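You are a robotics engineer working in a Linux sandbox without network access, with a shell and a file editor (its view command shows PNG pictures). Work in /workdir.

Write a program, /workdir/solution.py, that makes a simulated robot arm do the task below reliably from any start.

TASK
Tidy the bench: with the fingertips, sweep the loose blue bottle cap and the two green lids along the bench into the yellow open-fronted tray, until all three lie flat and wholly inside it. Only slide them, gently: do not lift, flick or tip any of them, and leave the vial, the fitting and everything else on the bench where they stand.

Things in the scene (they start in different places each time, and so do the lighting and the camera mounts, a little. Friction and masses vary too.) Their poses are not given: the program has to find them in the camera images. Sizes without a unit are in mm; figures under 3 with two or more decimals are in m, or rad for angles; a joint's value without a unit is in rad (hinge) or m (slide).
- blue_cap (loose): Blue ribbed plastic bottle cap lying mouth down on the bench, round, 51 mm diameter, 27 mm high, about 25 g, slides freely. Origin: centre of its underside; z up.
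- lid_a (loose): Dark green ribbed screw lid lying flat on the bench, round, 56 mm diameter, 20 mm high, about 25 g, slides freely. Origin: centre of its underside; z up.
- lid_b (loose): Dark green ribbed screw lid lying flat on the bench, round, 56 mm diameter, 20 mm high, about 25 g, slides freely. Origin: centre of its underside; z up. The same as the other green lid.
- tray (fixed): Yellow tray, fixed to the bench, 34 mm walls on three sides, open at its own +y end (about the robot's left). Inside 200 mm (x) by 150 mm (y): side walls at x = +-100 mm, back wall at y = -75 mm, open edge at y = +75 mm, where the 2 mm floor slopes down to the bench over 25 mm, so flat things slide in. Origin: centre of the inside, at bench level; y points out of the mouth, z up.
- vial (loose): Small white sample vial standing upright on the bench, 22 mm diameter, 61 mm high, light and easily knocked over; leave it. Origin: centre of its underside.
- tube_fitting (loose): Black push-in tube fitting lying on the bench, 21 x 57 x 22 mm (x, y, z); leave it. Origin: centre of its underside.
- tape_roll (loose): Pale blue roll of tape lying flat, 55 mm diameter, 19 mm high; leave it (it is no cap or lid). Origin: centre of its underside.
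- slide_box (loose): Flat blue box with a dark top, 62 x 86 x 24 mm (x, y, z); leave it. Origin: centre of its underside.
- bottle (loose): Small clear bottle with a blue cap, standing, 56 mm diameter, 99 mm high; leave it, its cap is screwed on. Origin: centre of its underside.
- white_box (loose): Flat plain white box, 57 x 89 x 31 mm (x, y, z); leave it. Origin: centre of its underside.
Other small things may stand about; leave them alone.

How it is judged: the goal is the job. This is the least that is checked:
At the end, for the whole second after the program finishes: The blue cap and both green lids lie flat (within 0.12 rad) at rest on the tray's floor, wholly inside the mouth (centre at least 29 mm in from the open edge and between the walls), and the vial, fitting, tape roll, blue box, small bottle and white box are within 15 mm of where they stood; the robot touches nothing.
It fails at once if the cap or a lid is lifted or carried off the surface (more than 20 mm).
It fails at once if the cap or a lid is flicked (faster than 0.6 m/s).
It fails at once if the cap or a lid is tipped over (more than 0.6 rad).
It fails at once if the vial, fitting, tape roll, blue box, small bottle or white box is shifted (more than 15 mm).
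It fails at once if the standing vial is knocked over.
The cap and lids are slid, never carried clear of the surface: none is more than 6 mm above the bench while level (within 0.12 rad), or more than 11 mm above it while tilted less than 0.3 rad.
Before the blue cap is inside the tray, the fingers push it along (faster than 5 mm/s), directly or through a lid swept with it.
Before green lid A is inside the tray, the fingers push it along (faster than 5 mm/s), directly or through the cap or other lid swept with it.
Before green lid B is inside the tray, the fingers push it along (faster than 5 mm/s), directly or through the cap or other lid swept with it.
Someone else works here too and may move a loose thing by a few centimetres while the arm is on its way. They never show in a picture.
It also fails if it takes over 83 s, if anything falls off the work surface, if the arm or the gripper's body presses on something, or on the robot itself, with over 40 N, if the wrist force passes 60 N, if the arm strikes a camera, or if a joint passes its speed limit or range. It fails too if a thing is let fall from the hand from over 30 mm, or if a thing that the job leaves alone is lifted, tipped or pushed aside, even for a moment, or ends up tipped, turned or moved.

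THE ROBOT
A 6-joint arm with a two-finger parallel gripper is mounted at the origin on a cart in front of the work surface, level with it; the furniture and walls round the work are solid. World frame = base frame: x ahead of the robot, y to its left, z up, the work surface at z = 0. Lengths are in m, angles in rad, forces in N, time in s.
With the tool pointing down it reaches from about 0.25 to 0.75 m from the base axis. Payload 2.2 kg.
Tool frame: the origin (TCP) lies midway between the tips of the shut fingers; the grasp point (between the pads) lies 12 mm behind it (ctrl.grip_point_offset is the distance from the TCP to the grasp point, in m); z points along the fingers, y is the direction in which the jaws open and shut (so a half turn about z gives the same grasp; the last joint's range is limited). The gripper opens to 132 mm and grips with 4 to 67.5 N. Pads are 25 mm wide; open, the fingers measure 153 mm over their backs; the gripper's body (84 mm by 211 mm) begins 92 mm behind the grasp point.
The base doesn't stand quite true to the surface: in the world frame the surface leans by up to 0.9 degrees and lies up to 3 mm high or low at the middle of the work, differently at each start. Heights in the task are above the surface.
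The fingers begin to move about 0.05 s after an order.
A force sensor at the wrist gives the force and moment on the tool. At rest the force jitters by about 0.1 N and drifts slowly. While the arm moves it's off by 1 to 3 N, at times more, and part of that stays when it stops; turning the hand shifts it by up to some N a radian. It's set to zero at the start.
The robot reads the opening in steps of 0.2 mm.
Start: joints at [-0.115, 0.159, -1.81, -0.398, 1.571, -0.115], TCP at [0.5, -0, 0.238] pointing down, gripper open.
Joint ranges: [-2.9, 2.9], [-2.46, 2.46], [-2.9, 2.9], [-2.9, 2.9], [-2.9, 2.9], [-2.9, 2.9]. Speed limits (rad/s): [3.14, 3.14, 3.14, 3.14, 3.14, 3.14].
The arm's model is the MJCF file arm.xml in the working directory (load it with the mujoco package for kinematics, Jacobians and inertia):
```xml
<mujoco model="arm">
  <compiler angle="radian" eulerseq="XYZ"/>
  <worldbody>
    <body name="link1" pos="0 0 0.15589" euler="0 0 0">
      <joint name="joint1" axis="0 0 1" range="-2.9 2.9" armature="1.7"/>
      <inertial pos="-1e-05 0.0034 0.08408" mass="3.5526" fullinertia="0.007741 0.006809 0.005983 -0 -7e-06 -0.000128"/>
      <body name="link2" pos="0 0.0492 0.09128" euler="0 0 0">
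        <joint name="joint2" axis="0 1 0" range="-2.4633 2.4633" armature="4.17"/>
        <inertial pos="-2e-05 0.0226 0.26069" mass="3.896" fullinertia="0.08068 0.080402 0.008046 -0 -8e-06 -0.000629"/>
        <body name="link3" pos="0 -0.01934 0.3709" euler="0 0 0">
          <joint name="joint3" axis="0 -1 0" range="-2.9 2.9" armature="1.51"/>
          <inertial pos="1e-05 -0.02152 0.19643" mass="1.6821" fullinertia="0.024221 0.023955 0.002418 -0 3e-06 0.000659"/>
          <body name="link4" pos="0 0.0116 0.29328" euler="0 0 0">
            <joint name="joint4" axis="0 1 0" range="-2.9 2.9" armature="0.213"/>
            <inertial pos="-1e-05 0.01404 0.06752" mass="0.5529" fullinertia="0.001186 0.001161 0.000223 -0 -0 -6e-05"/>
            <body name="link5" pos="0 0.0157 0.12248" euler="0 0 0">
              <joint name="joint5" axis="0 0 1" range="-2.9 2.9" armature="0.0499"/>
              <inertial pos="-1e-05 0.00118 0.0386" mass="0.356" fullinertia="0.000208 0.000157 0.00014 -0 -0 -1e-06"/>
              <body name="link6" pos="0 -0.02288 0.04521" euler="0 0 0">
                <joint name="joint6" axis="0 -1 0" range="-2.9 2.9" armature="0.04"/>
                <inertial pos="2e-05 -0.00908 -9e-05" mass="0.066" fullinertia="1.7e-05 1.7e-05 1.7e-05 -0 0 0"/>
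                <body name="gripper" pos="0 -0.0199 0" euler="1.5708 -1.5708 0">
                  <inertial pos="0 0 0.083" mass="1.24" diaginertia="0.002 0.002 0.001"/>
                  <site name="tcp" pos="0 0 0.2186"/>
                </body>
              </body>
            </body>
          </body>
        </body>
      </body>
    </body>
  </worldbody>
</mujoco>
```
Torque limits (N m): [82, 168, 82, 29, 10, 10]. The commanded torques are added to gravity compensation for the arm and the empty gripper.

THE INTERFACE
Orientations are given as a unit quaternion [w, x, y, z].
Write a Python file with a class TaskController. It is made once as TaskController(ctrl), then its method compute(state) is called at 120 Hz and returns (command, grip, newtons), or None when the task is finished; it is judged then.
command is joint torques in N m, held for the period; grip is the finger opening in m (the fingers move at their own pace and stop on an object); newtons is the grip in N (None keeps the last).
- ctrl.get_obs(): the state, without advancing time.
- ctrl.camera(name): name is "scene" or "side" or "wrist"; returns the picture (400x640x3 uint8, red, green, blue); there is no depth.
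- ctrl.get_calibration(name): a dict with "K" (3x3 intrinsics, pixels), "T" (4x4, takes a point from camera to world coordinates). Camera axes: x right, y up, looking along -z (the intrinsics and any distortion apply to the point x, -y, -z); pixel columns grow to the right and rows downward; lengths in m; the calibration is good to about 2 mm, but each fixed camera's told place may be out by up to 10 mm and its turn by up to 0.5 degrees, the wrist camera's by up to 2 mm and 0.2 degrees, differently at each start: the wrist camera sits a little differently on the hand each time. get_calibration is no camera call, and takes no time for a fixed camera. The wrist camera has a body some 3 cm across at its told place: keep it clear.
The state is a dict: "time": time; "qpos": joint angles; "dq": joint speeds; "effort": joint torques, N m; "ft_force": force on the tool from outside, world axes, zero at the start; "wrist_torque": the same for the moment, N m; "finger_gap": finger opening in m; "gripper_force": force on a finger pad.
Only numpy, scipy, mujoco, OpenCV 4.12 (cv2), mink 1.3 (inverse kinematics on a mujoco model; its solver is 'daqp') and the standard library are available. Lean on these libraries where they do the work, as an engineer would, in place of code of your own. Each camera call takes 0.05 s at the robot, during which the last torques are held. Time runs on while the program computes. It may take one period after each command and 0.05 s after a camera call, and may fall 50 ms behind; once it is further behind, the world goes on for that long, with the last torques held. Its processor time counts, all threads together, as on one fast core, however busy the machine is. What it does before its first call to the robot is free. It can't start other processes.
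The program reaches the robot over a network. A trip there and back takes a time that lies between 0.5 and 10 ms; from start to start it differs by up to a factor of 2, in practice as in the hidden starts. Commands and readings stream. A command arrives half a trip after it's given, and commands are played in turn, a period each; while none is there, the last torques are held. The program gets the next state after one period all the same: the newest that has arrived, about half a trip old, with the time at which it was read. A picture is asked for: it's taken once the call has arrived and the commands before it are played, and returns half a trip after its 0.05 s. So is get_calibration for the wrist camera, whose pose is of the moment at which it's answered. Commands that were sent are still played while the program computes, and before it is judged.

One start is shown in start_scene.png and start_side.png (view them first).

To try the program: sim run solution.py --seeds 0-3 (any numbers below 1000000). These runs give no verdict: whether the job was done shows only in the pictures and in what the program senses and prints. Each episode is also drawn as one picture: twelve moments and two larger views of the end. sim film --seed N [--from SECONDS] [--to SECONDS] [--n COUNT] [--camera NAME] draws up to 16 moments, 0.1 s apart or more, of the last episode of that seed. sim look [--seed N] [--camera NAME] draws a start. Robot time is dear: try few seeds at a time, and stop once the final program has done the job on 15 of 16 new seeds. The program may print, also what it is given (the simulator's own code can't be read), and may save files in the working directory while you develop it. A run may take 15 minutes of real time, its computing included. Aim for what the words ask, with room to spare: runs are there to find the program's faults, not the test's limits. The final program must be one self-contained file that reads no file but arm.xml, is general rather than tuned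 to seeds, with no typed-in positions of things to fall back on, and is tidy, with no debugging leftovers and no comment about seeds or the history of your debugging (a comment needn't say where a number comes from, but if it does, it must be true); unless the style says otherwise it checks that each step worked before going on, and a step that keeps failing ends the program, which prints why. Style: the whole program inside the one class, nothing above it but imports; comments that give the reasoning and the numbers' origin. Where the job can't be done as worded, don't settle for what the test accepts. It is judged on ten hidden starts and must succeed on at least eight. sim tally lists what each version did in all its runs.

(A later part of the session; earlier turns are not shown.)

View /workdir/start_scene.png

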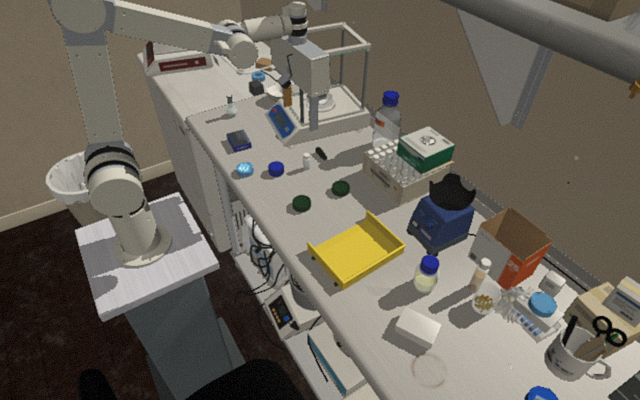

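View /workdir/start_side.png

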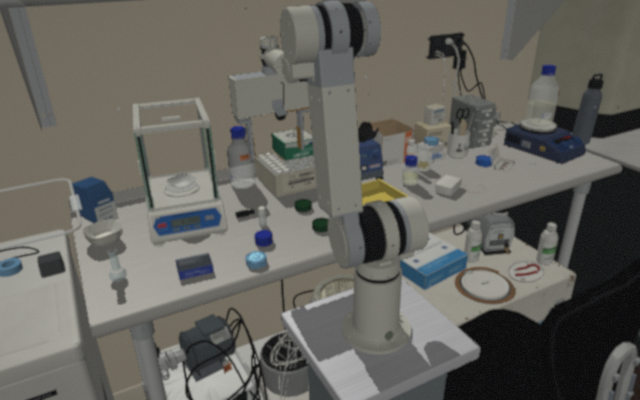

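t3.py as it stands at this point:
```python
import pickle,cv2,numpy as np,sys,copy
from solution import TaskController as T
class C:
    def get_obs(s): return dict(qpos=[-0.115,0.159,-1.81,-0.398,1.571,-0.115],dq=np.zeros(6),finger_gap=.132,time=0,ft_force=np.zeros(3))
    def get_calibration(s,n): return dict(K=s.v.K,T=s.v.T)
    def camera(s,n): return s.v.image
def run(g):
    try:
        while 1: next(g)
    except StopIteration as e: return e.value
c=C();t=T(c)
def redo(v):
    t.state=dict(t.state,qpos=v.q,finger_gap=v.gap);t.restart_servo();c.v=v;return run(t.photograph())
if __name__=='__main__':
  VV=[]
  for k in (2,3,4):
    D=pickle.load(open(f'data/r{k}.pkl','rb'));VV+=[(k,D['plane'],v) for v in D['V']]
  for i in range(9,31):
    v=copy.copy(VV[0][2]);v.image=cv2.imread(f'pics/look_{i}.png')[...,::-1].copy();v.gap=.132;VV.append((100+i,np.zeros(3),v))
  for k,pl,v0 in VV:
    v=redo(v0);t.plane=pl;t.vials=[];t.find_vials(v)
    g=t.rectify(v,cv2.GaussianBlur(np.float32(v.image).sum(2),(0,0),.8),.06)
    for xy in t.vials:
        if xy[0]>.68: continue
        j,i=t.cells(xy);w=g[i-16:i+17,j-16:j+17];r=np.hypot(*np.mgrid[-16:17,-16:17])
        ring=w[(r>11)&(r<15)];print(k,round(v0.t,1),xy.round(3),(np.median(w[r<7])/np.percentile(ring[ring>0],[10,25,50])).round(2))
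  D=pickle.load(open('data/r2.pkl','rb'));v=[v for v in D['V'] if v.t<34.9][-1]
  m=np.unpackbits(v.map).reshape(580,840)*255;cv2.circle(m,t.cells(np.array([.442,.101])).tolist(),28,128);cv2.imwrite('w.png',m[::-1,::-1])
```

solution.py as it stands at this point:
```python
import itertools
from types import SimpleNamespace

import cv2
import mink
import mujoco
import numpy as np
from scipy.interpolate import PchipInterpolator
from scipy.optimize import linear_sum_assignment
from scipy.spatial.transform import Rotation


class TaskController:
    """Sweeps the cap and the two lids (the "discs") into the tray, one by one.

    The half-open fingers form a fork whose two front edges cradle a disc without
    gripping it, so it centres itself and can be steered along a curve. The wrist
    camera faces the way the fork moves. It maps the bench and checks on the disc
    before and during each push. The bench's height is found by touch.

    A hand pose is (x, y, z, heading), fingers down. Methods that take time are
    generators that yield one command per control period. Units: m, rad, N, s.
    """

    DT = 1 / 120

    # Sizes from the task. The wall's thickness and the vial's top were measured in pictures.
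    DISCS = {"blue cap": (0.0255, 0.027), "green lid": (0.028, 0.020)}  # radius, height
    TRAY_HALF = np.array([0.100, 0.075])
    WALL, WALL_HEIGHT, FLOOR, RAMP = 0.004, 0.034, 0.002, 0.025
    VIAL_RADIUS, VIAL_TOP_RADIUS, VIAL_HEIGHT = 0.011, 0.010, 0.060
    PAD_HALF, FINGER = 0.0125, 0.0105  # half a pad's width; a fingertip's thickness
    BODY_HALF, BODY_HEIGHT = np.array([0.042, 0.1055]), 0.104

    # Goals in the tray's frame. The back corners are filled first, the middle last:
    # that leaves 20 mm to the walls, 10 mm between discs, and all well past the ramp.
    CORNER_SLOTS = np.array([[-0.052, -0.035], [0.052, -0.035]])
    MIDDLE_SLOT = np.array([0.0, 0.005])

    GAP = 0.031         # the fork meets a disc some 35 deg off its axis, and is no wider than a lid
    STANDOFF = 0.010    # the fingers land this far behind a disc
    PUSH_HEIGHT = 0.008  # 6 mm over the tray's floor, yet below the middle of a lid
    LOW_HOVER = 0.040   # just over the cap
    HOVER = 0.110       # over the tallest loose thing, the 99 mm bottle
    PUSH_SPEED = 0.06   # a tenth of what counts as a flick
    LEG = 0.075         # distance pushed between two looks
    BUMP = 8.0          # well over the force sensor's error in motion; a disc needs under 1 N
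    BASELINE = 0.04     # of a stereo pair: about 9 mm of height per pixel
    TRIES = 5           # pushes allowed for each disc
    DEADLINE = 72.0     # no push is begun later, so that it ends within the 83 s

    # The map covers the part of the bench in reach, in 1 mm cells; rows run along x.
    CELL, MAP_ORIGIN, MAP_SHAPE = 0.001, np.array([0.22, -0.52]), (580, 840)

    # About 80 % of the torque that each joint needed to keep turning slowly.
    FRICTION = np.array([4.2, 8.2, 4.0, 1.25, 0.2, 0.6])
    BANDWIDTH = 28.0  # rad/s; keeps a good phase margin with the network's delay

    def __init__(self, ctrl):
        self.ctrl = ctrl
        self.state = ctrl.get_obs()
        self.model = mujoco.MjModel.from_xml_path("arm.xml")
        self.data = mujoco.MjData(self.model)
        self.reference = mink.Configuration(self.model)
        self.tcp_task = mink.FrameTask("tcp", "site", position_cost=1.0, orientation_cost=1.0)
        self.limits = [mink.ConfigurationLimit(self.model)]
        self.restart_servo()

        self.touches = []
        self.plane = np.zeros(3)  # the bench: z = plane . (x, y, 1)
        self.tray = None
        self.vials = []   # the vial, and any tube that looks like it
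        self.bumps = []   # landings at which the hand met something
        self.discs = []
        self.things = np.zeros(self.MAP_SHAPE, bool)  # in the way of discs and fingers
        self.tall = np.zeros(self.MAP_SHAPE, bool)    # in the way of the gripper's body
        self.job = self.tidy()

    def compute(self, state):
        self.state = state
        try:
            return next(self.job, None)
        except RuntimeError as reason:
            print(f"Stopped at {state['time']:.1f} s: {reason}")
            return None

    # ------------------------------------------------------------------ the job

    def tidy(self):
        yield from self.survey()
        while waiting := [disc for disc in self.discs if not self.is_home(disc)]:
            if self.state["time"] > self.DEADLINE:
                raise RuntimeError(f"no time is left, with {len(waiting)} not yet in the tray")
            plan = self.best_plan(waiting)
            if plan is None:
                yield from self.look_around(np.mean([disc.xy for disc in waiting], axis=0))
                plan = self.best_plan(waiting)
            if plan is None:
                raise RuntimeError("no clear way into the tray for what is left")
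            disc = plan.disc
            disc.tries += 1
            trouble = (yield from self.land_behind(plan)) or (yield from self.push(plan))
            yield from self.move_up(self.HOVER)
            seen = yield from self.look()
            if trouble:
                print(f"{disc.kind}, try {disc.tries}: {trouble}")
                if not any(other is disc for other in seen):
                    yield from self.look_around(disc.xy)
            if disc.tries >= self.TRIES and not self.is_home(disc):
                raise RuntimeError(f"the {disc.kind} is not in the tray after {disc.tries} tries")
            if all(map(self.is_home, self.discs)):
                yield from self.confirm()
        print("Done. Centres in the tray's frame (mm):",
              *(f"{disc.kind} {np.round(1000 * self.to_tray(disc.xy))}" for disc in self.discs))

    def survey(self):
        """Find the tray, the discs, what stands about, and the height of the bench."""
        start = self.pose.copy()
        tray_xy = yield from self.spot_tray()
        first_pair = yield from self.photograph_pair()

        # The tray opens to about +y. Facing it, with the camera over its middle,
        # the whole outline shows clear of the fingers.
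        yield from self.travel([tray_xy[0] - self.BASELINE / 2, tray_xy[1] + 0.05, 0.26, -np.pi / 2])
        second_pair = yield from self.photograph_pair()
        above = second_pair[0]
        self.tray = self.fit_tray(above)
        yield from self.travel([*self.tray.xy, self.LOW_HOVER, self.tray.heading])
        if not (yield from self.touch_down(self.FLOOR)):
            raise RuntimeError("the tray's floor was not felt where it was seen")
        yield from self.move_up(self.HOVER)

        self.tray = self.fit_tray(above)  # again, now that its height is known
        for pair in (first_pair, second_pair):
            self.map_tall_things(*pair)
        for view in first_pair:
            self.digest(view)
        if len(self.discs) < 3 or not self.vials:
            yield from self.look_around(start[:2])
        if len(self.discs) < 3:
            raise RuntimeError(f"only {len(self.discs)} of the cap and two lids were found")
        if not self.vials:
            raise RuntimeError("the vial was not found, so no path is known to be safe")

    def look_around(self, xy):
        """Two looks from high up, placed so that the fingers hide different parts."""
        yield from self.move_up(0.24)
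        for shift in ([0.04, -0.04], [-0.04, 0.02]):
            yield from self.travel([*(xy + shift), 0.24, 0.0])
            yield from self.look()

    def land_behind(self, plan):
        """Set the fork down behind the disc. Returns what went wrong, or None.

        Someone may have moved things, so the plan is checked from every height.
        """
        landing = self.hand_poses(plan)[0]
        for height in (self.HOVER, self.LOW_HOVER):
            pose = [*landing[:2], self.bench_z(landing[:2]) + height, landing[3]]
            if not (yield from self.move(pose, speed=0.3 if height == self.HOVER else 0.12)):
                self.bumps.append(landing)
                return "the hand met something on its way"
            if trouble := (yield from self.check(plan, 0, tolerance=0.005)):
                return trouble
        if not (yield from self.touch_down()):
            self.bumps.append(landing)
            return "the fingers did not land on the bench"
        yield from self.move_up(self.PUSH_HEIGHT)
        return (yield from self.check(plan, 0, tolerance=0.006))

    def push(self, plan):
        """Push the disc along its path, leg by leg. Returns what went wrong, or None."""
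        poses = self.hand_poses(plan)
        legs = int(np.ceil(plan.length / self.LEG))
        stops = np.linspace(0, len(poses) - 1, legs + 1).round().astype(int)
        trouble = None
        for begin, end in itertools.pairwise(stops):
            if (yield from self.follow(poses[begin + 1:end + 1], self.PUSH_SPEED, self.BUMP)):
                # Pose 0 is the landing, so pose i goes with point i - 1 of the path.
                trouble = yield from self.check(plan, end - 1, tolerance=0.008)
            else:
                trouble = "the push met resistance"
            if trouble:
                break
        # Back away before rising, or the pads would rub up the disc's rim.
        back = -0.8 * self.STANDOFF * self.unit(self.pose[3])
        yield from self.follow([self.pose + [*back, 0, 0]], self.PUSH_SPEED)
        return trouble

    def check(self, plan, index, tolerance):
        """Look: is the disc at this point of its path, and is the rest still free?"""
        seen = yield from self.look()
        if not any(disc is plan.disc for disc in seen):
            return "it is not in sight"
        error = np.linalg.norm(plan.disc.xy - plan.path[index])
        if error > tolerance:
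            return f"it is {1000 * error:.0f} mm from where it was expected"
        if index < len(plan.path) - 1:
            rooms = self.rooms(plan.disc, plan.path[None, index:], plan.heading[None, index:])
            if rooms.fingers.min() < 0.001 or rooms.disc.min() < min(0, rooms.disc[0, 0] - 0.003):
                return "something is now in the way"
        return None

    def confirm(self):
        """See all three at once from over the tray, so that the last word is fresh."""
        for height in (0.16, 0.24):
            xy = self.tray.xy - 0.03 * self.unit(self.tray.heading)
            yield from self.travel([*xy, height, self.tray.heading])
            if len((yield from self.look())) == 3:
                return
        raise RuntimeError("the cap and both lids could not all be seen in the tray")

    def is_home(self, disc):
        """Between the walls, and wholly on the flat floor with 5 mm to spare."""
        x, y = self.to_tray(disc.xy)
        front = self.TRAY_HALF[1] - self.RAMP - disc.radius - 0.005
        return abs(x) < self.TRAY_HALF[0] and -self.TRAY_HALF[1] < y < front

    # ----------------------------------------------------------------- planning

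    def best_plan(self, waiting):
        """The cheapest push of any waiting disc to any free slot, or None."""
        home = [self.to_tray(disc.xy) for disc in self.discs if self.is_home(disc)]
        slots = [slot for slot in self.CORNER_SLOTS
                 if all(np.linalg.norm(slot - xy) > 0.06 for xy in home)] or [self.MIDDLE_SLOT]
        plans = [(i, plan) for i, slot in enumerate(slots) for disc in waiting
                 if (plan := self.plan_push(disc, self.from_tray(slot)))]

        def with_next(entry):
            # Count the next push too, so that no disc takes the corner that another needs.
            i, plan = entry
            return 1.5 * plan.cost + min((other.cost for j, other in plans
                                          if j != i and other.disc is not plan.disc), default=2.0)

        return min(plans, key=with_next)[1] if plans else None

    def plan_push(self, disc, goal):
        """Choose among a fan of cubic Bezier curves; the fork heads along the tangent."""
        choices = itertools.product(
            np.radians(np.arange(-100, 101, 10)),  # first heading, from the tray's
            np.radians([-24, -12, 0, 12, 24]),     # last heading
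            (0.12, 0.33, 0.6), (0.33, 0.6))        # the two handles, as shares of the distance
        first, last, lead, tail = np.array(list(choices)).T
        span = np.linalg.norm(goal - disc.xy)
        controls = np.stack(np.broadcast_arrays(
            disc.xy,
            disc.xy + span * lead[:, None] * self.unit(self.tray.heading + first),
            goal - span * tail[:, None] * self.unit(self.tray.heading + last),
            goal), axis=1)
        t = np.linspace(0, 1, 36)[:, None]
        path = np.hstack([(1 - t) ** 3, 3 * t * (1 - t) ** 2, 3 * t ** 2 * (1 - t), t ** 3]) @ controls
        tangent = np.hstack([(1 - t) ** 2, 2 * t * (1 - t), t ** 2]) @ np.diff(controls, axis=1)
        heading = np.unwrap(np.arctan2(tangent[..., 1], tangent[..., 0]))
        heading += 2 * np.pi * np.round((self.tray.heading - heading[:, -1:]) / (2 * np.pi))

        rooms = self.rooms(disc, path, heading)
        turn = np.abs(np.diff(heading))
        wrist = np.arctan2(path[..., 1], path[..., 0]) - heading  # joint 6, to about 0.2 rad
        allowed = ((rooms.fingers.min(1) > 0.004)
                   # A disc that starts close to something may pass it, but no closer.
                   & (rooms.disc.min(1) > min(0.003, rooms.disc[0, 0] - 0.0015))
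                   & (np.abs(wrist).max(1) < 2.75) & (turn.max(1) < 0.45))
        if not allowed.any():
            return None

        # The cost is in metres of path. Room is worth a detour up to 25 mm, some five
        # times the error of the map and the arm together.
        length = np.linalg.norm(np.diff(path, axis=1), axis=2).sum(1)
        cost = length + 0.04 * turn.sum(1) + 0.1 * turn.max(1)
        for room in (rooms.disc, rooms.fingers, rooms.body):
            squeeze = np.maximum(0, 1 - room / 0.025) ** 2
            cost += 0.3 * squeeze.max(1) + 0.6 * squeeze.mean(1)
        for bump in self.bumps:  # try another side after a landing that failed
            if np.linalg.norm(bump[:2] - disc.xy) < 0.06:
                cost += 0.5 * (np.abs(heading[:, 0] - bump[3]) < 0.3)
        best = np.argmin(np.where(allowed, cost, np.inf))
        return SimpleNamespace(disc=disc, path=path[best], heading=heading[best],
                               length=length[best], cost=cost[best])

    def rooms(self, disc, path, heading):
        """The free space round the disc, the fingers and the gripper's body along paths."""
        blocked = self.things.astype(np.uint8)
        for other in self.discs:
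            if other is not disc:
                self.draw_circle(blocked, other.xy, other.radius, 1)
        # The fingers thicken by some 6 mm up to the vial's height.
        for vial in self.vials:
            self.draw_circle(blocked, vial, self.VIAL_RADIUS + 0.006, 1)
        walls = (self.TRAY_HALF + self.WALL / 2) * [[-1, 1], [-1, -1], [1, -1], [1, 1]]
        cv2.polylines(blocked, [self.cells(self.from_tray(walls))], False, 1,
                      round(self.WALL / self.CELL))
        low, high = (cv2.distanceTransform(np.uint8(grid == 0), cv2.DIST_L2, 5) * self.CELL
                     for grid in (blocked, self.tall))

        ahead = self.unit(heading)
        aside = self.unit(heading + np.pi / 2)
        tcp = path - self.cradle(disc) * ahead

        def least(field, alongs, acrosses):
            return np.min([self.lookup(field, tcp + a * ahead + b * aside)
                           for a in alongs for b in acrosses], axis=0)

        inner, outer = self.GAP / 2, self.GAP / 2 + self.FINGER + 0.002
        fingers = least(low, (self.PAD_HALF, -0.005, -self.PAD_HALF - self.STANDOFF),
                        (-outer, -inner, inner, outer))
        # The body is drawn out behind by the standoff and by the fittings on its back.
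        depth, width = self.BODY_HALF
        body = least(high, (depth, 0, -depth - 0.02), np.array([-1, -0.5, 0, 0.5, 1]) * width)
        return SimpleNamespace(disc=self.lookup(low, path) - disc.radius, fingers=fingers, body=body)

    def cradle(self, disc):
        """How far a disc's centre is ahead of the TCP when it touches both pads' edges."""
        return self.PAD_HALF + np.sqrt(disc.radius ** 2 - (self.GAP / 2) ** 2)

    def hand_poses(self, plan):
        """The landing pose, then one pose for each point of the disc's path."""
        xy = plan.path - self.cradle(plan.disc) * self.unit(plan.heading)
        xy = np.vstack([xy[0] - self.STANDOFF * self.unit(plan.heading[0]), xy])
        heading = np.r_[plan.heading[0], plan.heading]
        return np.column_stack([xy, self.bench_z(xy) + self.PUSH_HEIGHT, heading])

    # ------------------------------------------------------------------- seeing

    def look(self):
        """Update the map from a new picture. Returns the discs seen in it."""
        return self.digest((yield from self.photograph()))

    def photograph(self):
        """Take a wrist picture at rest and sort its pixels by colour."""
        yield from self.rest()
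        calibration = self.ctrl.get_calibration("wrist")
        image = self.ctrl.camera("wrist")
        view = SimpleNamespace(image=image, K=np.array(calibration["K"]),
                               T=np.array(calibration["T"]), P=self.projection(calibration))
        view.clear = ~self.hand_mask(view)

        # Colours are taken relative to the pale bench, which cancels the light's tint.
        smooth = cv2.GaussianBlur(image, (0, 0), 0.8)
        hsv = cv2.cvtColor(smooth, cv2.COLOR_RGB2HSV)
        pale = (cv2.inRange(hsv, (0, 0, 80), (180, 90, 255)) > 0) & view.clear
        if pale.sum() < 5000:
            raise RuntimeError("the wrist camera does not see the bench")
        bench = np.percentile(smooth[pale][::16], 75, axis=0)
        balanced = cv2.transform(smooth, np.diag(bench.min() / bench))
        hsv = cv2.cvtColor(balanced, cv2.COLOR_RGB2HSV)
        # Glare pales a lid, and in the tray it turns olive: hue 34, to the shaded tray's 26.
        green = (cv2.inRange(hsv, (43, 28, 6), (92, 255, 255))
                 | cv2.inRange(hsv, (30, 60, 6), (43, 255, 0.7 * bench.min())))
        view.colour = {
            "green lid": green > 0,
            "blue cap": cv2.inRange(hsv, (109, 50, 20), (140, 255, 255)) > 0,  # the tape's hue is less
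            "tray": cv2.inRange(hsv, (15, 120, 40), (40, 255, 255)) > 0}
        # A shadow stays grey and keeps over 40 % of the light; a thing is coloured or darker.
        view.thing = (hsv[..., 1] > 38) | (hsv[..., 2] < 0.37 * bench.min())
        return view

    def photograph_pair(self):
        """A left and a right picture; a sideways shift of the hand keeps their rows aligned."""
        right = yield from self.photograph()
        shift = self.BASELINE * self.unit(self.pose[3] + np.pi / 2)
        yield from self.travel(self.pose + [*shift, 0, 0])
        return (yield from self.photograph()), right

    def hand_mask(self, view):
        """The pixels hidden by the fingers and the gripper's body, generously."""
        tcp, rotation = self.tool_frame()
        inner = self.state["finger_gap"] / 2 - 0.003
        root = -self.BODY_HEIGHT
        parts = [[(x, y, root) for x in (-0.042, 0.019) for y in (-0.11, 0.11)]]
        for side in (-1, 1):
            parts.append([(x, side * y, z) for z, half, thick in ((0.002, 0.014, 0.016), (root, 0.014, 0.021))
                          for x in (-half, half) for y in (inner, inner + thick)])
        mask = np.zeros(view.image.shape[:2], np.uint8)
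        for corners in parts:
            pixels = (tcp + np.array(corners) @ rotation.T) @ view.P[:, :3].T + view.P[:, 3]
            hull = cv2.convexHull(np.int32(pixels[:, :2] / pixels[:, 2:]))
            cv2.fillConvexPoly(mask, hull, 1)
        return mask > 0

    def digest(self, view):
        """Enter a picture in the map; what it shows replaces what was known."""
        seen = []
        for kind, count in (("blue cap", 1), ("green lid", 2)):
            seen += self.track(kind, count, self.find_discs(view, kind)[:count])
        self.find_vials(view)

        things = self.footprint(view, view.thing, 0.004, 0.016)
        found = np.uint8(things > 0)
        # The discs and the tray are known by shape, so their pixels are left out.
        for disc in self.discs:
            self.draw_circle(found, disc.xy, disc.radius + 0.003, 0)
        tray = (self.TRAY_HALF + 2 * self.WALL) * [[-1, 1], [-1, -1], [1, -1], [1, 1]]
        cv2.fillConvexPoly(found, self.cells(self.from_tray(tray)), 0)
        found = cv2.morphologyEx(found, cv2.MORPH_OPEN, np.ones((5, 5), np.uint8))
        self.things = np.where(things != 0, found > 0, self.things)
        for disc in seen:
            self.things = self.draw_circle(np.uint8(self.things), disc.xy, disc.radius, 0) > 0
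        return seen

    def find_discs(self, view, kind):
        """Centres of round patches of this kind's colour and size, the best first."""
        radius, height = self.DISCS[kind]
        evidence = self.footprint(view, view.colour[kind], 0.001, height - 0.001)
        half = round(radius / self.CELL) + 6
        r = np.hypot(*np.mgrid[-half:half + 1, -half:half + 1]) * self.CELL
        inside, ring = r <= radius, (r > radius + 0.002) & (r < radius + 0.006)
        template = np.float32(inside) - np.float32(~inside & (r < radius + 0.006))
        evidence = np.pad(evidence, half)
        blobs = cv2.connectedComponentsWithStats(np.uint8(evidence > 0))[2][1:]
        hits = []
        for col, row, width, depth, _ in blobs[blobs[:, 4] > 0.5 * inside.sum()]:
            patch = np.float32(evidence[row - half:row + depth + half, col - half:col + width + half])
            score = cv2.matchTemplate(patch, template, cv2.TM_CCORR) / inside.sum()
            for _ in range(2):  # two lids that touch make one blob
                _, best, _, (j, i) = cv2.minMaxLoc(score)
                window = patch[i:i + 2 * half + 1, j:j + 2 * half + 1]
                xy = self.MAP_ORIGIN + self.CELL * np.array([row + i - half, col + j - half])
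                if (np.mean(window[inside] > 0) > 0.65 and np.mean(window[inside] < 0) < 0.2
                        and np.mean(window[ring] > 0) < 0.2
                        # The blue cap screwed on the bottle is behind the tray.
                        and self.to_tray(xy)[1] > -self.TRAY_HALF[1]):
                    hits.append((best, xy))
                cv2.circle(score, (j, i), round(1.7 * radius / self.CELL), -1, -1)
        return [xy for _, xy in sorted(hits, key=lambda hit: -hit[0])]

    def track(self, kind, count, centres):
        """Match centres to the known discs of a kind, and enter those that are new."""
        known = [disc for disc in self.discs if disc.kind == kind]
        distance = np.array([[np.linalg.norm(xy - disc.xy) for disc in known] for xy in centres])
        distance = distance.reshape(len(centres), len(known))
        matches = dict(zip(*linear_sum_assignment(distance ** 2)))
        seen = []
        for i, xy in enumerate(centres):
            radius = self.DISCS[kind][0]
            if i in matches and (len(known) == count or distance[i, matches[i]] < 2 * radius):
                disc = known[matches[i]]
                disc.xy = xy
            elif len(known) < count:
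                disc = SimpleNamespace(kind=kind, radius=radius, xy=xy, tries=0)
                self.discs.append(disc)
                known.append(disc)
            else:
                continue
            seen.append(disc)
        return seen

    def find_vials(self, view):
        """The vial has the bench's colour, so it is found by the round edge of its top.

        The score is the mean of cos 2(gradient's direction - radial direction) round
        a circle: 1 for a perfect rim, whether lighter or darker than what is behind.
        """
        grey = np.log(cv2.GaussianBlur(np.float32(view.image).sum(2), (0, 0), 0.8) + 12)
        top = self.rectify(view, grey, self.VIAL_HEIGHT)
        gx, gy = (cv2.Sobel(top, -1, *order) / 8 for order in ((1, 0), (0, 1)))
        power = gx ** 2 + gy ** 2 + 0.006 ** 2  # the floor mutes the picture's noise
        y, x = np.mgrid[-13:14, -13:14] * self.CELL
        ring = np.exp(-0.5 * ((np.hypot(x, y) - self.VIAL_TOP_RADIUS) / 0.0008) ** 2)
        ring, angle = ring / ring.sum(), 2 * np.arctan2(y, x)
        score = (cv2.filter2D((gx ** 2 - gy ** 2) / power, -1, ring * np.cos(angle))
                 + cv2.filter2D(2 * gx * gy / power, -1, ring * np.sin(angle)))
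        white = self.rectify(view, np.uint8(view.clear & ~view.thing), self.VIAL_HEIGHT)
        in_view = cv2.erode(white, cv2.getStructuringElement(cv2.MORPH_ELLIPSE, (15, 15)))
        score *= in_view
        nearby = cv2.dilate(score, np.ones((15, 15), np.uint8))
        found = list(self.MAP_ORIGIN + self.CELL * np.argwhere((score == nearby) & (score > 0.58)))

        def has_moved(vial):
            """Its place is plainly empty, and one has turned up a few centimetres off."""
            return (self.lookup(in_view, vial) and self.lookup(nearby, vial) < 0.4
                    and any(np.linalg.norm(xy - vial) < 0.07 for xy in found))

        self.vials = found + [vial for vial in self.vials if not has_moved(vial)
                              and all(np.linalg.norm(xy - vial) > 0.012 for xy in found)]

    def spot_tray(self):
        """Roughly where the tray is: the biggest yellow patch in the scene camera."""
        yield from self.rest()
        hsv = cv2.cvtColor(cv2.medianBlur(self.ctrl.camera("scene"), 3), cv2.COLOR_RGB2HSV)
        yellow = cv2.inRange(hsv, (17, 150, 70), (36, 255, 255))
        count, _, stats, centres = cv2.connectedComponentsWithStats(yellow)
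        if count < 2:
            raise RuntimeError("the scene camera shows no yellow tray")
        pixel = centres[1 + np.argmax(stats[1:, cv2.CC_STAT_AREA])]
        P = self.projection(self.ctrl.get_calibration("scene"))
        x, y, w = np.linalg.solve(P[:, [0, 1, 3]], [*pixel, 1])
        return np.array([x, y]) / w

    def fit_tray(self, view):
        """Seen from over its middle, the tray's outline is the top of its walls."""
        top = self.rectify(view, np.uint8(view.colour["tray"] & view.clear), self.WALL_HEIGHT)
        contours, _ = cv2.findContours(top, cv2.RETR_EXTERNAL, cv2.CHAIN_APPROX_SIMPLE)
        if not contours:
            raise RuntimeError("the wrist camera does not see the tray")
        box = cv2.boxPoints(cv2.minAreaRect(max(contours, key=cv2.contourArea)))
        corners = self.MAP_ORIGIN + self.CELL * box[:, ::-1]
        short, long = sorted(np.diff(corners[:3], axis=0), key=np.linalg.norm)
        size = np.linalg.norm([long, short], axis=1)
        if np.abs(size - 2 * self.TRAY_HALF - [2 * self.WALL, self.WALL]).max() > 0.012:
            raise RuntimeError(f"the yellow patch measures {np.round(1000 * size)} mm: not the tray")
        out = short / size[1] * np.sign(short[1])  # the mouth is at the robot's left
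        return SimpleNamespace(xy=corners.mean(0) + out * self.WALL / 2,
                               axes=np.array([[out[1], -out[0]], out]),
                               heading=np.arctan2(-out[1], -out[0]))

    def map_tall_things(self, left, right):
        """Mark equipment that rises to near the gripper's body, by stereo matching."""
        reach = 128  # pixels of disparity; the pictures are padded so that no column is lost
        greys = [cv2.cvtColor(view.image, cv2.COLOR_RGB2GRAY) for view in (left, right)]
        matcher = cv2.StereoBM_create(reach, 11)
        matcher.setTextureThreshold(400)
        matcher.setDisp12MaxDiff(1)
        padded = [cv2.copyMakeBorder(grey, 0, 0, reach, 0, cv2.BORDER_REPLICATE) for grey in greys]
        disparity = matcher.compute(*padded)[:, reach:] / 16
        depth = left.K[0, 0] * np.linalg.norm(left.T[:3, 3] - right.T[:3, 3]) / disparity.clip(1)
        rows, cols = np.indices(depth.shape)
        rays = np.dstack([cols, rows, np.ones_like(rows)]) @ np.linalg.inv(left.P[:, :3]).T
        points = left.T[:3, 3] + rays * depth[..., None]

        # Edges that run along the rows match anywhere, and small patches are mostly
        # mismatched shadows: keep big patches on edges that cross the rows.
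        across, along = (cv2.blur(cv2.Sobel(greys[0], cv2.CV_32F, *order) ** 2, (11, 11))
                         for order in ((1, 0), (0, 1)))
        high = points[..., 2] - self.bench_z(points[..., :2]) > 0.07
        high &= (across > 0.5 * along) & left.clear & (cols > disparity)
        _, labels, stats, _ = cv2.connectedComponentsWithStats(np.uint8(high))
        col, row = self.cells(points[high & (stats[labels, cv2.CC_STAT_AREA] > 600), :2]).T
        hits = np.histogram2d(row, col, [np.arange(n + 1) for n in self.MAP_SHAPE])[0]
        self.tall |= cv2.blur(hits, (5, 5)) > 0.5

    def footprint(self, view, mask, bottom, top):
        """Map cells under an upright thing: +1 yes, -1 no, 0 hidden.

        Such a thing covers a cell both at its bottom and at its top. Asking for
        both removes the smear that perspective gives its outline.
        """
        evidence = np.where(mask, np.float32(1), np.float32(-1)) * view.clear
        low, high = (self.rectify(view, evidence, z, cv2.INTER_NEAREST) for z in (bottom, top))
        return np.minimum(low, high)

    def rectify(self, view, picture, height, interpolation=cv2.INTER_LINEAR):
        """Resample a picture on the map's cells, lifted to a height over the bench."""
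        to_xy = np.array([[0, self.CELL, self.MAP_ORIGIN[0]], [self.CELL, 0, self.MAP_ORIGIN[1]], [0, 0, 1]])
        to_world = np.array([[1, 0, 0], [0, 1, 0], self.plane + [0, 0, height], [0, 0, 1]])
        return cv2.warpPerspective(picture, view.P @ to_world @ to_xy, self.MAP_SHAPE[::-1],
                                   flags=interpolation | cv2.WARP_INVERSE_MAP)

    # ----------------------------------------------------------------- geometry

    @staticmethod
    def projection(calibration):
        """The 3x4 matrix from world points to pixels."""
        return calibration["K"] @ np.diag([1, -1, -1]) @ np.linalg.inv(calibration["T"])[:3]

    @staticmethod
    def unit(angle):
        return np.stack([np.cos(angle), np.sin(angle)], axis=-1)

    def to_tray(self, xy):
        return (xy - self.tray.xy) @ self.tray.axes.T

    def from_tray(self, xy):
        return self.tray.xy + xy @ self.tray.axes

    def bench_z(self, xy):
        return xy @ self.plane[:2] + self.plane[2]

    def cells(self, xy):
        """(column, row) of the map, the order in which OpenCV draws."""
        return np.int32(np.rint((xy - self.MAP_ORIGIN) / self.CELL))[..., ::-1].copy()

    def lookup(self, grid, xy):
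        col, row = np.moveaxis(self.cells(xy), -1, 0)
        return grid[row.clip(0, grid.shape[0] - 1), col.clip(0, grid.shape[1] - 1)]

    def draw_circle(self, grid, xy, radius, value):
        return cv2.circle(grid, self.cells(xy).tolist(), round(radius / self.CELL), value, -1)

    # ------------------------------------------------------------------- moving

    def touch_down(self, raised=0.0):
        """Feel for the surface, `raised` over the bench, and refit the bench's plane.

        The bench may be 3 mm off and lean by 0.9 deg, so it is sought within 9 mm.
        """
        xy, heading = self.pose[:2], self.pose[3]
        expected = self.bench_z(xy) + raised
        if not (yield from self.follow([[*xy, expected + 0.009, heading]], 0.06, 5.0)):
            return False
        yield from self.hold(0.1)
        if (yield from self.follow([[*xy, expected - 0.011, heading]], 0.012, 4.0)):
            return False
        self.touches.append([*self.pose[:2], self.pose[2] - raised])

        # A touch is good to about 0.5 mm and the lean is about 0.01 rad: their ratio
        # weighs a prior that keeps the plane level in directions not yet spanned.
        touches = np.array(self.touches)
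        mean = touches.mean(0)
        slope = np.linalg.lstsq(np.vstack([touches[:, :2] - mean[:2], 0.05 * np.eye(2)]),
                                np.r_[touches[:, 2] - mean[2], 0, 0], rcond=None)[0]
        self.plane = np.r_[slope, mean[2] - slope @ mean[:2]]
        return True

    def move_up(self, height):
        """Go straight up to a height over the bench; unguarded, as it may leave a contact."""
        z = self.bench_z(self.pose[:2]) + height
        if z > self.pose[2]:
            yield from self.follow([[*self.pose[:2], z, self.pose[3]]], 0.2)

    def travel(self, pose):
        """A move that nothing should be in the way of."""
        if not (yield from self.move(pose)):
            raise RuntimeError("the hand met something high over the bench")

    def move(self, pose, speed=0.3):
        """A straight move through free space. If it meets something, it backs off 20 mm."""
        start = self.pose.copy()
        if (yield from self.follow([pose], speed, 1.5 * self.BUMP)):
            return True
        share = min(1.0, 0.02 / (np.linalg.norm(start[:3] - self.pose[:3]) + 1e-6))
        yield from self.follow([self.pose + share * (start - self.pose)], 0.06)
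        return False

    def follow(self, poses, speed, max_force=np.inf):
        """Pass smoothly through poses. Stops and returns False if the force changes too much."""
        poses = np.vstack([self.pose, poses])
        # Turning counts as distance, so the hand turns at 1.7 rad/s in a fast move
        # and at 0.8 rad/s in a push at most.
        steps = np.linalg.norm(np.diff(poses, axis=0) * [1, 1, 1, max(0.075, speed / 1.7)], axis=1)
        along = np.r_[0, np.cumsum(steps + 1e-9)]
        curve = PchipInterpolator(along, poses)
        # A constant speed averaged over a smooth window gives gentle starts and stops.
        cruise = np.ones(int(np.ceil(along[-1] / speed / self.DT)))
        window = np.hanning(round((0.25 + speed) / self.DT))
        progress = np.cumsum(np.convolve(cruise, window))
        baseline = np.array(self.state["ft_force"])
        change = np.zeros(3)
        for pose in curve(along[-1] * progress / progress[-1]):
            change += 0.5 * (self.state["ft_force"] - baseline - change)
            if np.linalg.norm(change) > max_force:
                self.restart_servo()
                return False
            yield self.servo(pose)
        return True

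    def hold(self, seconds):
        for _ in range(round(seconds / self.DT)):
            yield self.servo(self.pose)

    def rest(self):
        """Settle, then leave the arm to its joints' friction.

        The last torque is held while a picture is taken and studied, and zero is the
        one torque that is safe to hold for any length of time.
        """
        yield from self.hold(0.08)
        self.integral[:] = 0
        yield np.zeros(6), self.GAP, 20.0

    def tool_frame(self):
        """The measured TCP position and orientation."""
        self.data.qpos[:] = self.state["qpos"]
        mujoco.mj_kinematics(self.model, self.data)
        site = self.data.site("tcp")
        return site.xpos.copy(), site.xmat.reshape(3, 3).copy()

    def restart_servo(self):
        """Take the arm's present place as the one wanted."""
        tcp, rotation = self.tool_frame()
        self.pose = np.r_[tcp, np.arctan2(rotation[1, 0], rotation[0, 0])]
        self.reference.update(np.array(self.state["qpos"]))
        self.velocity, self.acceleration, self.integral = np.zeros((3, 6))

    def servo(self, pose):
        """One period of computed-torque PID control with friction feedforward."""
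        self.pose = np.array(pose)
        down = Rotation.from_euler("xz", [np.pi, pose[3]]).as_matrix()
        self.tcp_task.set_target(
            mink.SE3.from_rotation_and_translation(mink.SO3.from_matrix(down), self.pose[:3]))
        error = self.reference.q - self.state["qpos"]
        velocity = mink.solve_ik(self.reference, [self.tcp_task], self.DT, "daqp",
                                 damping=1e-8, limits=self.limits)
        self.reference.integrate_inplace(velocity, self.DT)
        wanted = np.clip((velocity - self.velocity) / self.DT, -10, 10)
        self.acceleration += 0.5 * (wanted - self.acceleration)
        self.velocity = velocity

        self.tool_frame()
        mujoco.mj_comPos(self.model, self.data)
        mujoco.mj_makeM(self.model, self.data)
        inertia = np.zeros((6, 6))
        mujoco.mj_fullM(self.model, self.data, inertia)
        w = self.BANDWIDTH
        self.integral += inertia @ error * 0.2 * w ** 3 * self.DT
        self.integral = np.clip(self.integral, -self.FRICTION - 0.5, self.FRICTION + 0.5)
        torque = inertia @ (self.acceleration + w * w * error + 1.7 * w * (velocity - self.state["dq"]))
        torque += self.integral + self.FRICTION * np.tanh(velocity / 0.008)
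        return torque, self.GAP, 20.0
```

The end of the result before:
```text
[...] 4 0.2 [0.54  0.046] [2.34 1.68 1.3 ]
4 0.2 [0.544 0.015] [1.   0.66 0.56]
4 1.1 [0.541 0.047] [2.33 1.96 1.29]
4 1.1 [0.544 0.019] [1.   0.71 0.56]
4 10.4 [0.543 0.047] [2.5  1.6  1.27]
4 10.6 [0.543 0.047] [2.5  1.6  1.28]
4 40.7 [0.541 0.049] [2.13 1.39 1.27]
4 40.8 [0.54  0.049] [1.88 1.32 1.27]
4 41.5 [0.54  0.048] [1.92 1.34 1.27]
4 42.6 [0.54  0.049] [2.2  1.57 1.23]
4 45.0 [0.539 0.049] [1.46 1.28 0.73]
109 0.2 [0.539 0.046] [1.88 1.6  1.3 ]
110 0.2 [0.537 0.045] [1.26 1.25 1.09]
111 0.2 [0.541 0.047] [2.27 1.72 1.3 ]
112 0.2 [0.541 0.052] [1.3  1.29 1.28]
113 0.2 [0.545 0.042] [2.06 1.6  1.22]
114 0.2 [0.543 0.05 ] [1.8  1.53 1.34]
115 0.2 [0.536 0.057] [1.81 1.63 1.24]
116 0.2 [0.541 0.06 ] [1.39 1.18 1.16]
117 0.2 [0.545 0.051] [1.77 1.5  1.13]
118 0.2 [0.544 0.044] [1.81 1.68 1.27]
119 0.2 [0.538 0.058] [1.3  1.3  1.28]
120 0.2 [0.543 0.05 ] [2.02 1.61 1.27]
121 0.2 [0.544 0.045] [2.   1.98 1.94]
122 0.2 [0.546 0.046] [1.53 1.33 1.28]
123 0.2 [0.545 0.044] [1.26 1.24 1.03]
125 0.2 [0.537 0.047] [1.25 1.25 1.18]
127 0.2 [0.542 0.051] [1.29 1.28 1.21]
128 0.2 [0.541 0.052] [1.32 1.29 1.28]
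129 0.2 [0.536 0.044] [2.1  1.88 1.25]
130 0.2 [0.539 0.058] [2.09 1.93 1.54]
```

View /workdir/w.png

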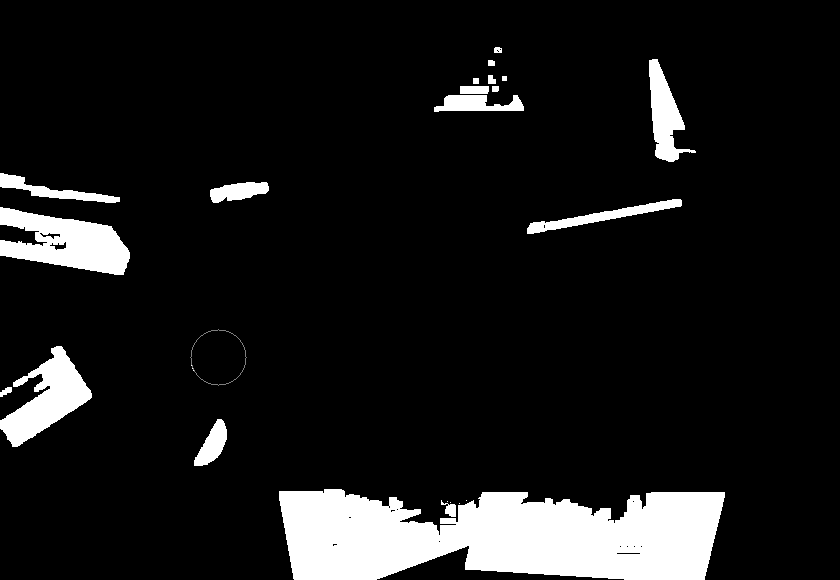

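```bash
cd /workdir; python - <<'E'
s=open('solution.py').read()
def rep(a,b):
    global s
    assert s.count(a)==1,(a,s.count(a)); s=s.replace(a,b)
def between(a,b,new):
    global s
    i=s.index(a); j=s.index(b,i); s=s[:i]+new+s[j:]
rep("    STANDOFF = 0.010    # the fingers land this far behind a disc","    STANDOFF = 0.013    # the fork lands this far short of cradling the disc")
rep("    DEADLINE = 72.0     # no push is begun later, so that it ends within the 83 s","    DEADLINE = 75.0     # even a short push takes some 8 s, and the job has 83")
rep("        for view in first_pair:\n","        for view in first_pair:  # the older first\n")
rep('''"""A left and a right picture; a''','''"""A right, then a left picture; a''')
rep("        return (yield from self.photograph()), right","        return right, (yield from self.photograph())")
rep("def map_tall_things(self, left, right)","def map_tall_things(self, right, left)")
rep("above = second_pair[0]","above = second_pair[1]")
between("        if index < len(plan.path) - 1:","        return None\n\n    def confirm",'''        if index < len(plan.path) - 1:
            rooms = self.rooms(plan.disc, plan.path[None, index:], plan.heading[None, index:])
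            # Half of the room that was planned, or 10 mm, must be left, give or take 2 mm.
            needed = np.minimum(plan.room[..., index:] / 2, 0.010) - 0.002
            if (rooms.low[:, :, 0] < needed).any():
                return "something is closer to its path than was thought"
''')
between("        rooms = self.rooms(disc, path, heading)","        for bump in",'''        rooms = self.rooms(disc, path, heading)
        for_disc, for_fingers = rooms.low
        turn = np.abs(np.diff(heading))
        wrist = np.arctan2(path[..., 1], path[..., 0]) - heading  # joint 6, to about 0.2 rad
        allowed = ((for_fingers > 0.004).all((0, 2))
                   # A disc that starts close to something may pass it, but no closer.
                   & (for_disc > np.minimum(0.003, for_disc[..., :1] - 0.0015)).all((0, 2))
                   & (np.abs(wrist).max(1) < 2.7) & (turn.max(1) < 0.45))
        if not allowed.any():
            return None

        # The cost is in metres of path. From what must be left alone it is worth keeping
        # 30 mm, several times the map's error; a wall or another disc needs only 10 mm.
        length = np.linalg.norm(np.diff(path, axis=1), axis=2).sum(1)
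        cost = length + 0.04 * turn.sum(1) + 0.1 * turn.max(1)
        for room, wanted in zip((*for_disc, *for_fingers, rooms.body), (0.03, 0.01, 0.03, 0.01, 0.025)):
            squeeze = np.maximum(0, 1 - room / wanted) ** 2
            cost += 0.3 * squeeze.max(1) + 0.9 * squeeze.mean(1)
''')
rep("                               length=length[best], cost=cost[best])","                               room=rooms.low[:, :, best], length=length[best], cost=cost[best])")
between("    def rooms(self","        ahead = self.unit",'''    def rooms(self, disc, path, heading):
        """The free space along paths.

        `low` is indexed by [disc or fingers, bystanders or walls and discs, path, point];
        `body` is the room between the gripper's body and tall things, by [path, point].
        """
        bystanders, others = np.uint8(self.things), np.zeros(self.MAP_SHAPE, np.uint8)
        for vial in self.vials:  # the fingers thicken by a few mm up to its height
            self.draw_circle(bystanders, vial, self.VIAL_RADIUS + 0.005, 1)
        for other in self.discs:
            if other is not disc:
                self.draw_circle(others, other.xy, other.radius, 1)
        walls = self.cells(self.tray_corners(self.WALL / 2))
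        cv2.polylines(others, [walls], False, 1, round(self.WALL / self.CELL))
        *lows, high = (cv2.distanceTransform(np.uint8(grid == 0), cv2.DIST_L2, 5) * self.CELL
                       for grid in (bystanders, others, self.tall))

''')
between("        fingers = least(low","        # The body is drawn",'''        for_disc = [self.lookup(low, path) - disc.radius for low in lows]
        for_fingers = [least(low, (self.PAD_HALF, -0.006, -self.PAD_HALF - self.STANDOFF),
                             (-outer, -inner, inner, outer)) for low in lows]
''')
rep("return SimpleNamespace(disc=self.lookup(low, path) - disc.radius, fingers=fingers, body=body)","return SimpleNamespace(low=np.array([for_disc, for_fingers]), body=body)")
rep('''        """How far a disc's centre is ahead of the TCP when it touches both pads' edges."""
        return self.PAD_HALF + np.sqrt(disc.radius ** 2 - (self.GAP / 2) ** 2)''','''        """How far a cradled disc's centre is ahead of the TCP.

        In pictures it sits 3 mm deeper than two sharp pad edges would hold it.
        """
        return self.PAD_HALF - 0.003 + np.sqrt(disc.radius ** 2 - (self.GAP / 2) ** 2)''')
between("        mask = np.zeros(view.image.shape[:2], np.uint8)","    def digest",'''        return np.any([self.silhouette(view, tcp + np.array(part) @ rotation.T) for part in parts], axis=0)

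    @staticmethod
    def silhouette(view, corners):
        """The pixels covered by the convex solid with these corners."""
        pixels = corners @ view.P[:, :3].T + view.P[:, 3]
        hull = cv2.convexHull(np.int32(pixels[:, :2] / pixels[:, 2:].clip(0.01)))
        return cv2.fillConvexPoly(np.zeros(view.image.shape[:2], np.uint8), hull, 1) > 0

''')
between("        things = self.footprint(view, view.thing","        return seen\n\n    def find_discs",'''        # The tray and the discs are known by shape, so they are left out of `things`.
        rim = self.tray_corners(2 * self.WALL)
        tray = np.vstack([np.c_[rim, self.bench_z(rim) + z] for z in (0, self.WALL_HEIGHT)])
        evidence = self.footprint(view, view.thing & ~self.silhouette(view, tray), 0.004, 0.016)
        things = np.uint8(np.where(evidence == 0, self.things, evidence > 0))
        for disc in self.discs:
            self.draw_circle(things, disc.xy, disc.radius + 0.002, 0)
        self.things = cv2.morphologyEx(things, cv2.MORPH_OPEN, np.ones((5, 5), np.uint8)) > 0
''')
rep("    def bench_z(",'''    def tray_corners(self, margin):
        """The inside's corners, moved out by a margin: from the mouth, round the back."""
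        return self.from_tray((self.TRAY_HALF + margin) * [[-1, 1], [-1, -1], [1, -1], [1, 1]])

    def bench_z(''')
rep('''        view.thing = (hsv[..., 1] > 38) | (hsv[..., 2] < 0.37 * bench.min())
''','''        dark = hsv[..., 2] < 0.37 * bench.min()
        view.thing = dark | (hsv[..., 1] > 38)
        view.whitish = ~dark & (hsv[..., 1] < 70) & view.clear
''')
rep("np.uint8(view.clear & ~view.thing)","np.uint8(view.whitish)")
rep('''        found = list(self.MAP_ORIGIN + self.CELL * np.argwhere((score == nearby) & (score > 0.58)))
''','''        peaks = self.MAP_ORIGIN + self.CELL * np.argwhere((score == nearby) & (score > 0.55))

        def is_white(xy):
            """The tip of the vial's shadow is round too, but nothing round it is darker."""
            circle = self.unit(np.linspace(0, 2 * np.pi, 40))
            inner, outer = (self.lookup(top, xy + r * circle) for r in (0.005, 0.013))
            return np.median(inner) - np.percentile(outer, 10) > 0.1

        found = list(filter(is_white, peaks))
''')
open('solution.py','w').write(s)
s=open('dbg.txt').read()
rep("room d/f/b {r.disc.min()*1e3:.0f} {r.fingers.min()*1e3:.0f}","room byst {(r.low[:,0].min((1,2))*1e3).round()} solid {(r.low[:,1].min((1,2))*1e3).round()} body")
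rep("del v.colour, v.thing","del v.colour, v.thing, v.whitish")
open('dbg.txt','w').write(s)
E
python t3.py | awk '{printf "%s %s %s %s; ", $1,$2,$3,$4}'; echo
cat > t4.py <<'E'
from t3 import *
from types import SimpleNamespace as NS
import time
rng=np.random.default_rng(0);D=pickle.load(open('data/r2.pkl','rb'));t.tall=D['tall']
U=rng.uniform;bad=0;R=[];O=[]
for n in range(150):
    a=U(-.33,.33);out=np.array([-np.sin(a),np.cos(a)]);t.tray=NS(xy=np.array([U(.455,.485),U(-.32,-.27)]),axes=np.array([[out[1],-out[0]],out]),heading=np.arctan2(-out[1],-out[0]))
    m=np.zeros(t.MAP_SHAPE,np.uint8);m[:86]=1;tape=np.array([U(.36,.38),U(.1,.14)]);t.draw_circle(m,tape,.0275,1)
    f=np.array([U(.6,.62),U(.05,.08)]);cv2.line(m,t.cells(f-[0,.02]).tolist(),t.cells(f+[0,.02]).tolist(),1,21)
    cv2.fillConvexPoly(m,t.cells(np.array([U(.39,.42),U(.25,.29)])+.045*t.unit(U(0,3)+np.arange(4)*np.pi/2)),1)
    t.things=m>0;t.vials=[np.array([U(.535,.547),U(.04,.06)])];dist=cv2.distanceTransform(1-m,2,5)*.001
    while 1:
        P=np.array([[U(.435,.47),U(.03,.115)],[U(.435,.5),U(-.11,-.03)],[U(.54,.6),U(-.13,-.06)]]);P[rng.integers(3)]+=U(.015,.04)*t.unit(U(0,6.3))
        if min(np.linalg.norm(P[i]-P[i-1]) for i in range(3))>.057 and t.lookup(dist,P).min()>.031 and np.linalg.norm(P-t.vials[0],axis=1).min()>.043 and t.to_tray(P)[:,1].min()>.105:break
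    t.discs=[NS(kind='l',radius=.028,xy=p,tries=0) for p in P];im=cv2.cvtColor(m*120,8);im[t.tall]=(0,0,255);t.draw_circle(im,t.vials[0],.011,(255,0,255));cv2.polylines(im,[t.cells(t.tray_corners(0))],False,(0,255,255),3)
    for p in P:t.draw_circle(im,p,.028,(0,120,0))
    w=1
    while W:=[d for d in t.discs if not t.is_home(d)]:
        p=t.best_plan(W)
        if p is None: bad+=1;print('none',n,[d.xy.round(3) for d in W],tape);w=-1;break
        r=t.rooms(p.disc,p.path[None],p.heading[None]);R.append([*r.low.min((2,3)).ravel(),r.body.min(),p.length,np.abs(np.diff(p.heading)).sum()]);w=min(w,R[-1][0]-min(0.01,r.low[0,0,0,0])+.01,R[-1][2],R[-1][4]);cv2.polylines(im,[t.cells(p.path)],False,(0,255,0),2);p.disc.xy=p.path[-1]
    O.append((w,cv2.resize(im[::-1,::-1],None,fx=.5,fy=.5,interpolation=cv2.INTER_AREA)))
np.set_printoptions(precision=3,suppress=True);print(bad,'\n',np.percentile(R,[0,2,10,50,90,100],axis=0))
O.sort(key=lambda x:x[0]);cv2.imwrite('m.png',np.vstack([np.hstack([o[1] for o in O[i:i+4]]) for i in (0,4,8)]))
E
time python t4.py
```

View /workdir/m.png

```text
2 0.2 [0.537 0.044]; 2 1.1 [0.539 0.047]; 2 9.7 [0.538 0.045]; 2 22.8 [0.539 0.043]; 2 42.5 [0.537 0.045]; 3 0.2 [0.542 0.053]; 3 1.1 [0.543 0.053]; 3 3.2 [ 0.247; 3 4.1 [ 0.275; 3 24.8 [0.542 0.052]; 3 40.5 [0.541 0.053]; 3 41.5 [0.539 0.054]; 3 43.2 [0.539 0.053]; 3 44.3 [0.539 0.055]; 3 48.7 [0.514 0.035]; 3 48.7 [0.534 0.049]; 4 0.2 [0.54 0.046]; 4 1.1 [0.541 0.047]; 4 10.4 [0.543 0.047]; 4 10.6 [0.543 0.047]; 4 40.7 [0.541 0.049]; 4 40.8 [0.54 0.049]; 4 41.5 [0.54 0.048]; 4 42.6 [0.54 0.049]; 4 45.0 [0.539 0.049]; 4 46.4 [0.531 0.048]; 109 0.2 [0.539 0.046]; 110 0.2 [0.537 0.045]; 111 0.2 [0.541 0.047]; 112 0.2 [0.541 0.052]; 113 0.2 [0.544 0.043]; 114 0.2 [0.543 0.05; 115 0.2 [0.537 0.056]; 116 0.2 [0.541 0.06; 117 0.2 [0.545 0.051]; 118 0.2 [0.544 0.044]; 119 0.2 [0.538 0.058]; 120 0.2 [0.543 0.05; 121 0.2 [0.544 0.045]; 122 0.2 [0.546 0.046]; 123 0.2 [0.545 0.044]; 124 0.2 [0.54 0.059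]; 125 0.2 [0.537 0.047]; 126 0.2 [0.543 0.038]; 127 0.2 [0.542 0.051]; 128 0.2 [0.541 0.052]; 129 0.2 [0.536 0.044]; 130 0.2 [0.539 0.058]; 
none 3 [array([0.419, 0.066])] [0.3734399  0.10798062]
1 
 [[0.001 0.001 0.004 0.004 0.    0.191 0.001]
 [0.012 0.009 0.009 0.009 0.01  0.202 0.019]
 [0.029 0.009 0.023 0.011 0.021 0.224 0.07 ]
 [0.075 0.011 0.05  0.02  0.036 0.28  0.314]
 [0.119 0.012 0.089 0.031 0.127 0.392 0.955]
 [0.157 0.013 0.12  0.038 0.148 0.44  1.926]]

real	1m23.118s
user	1m23.370s
sys	0m0.415s
```

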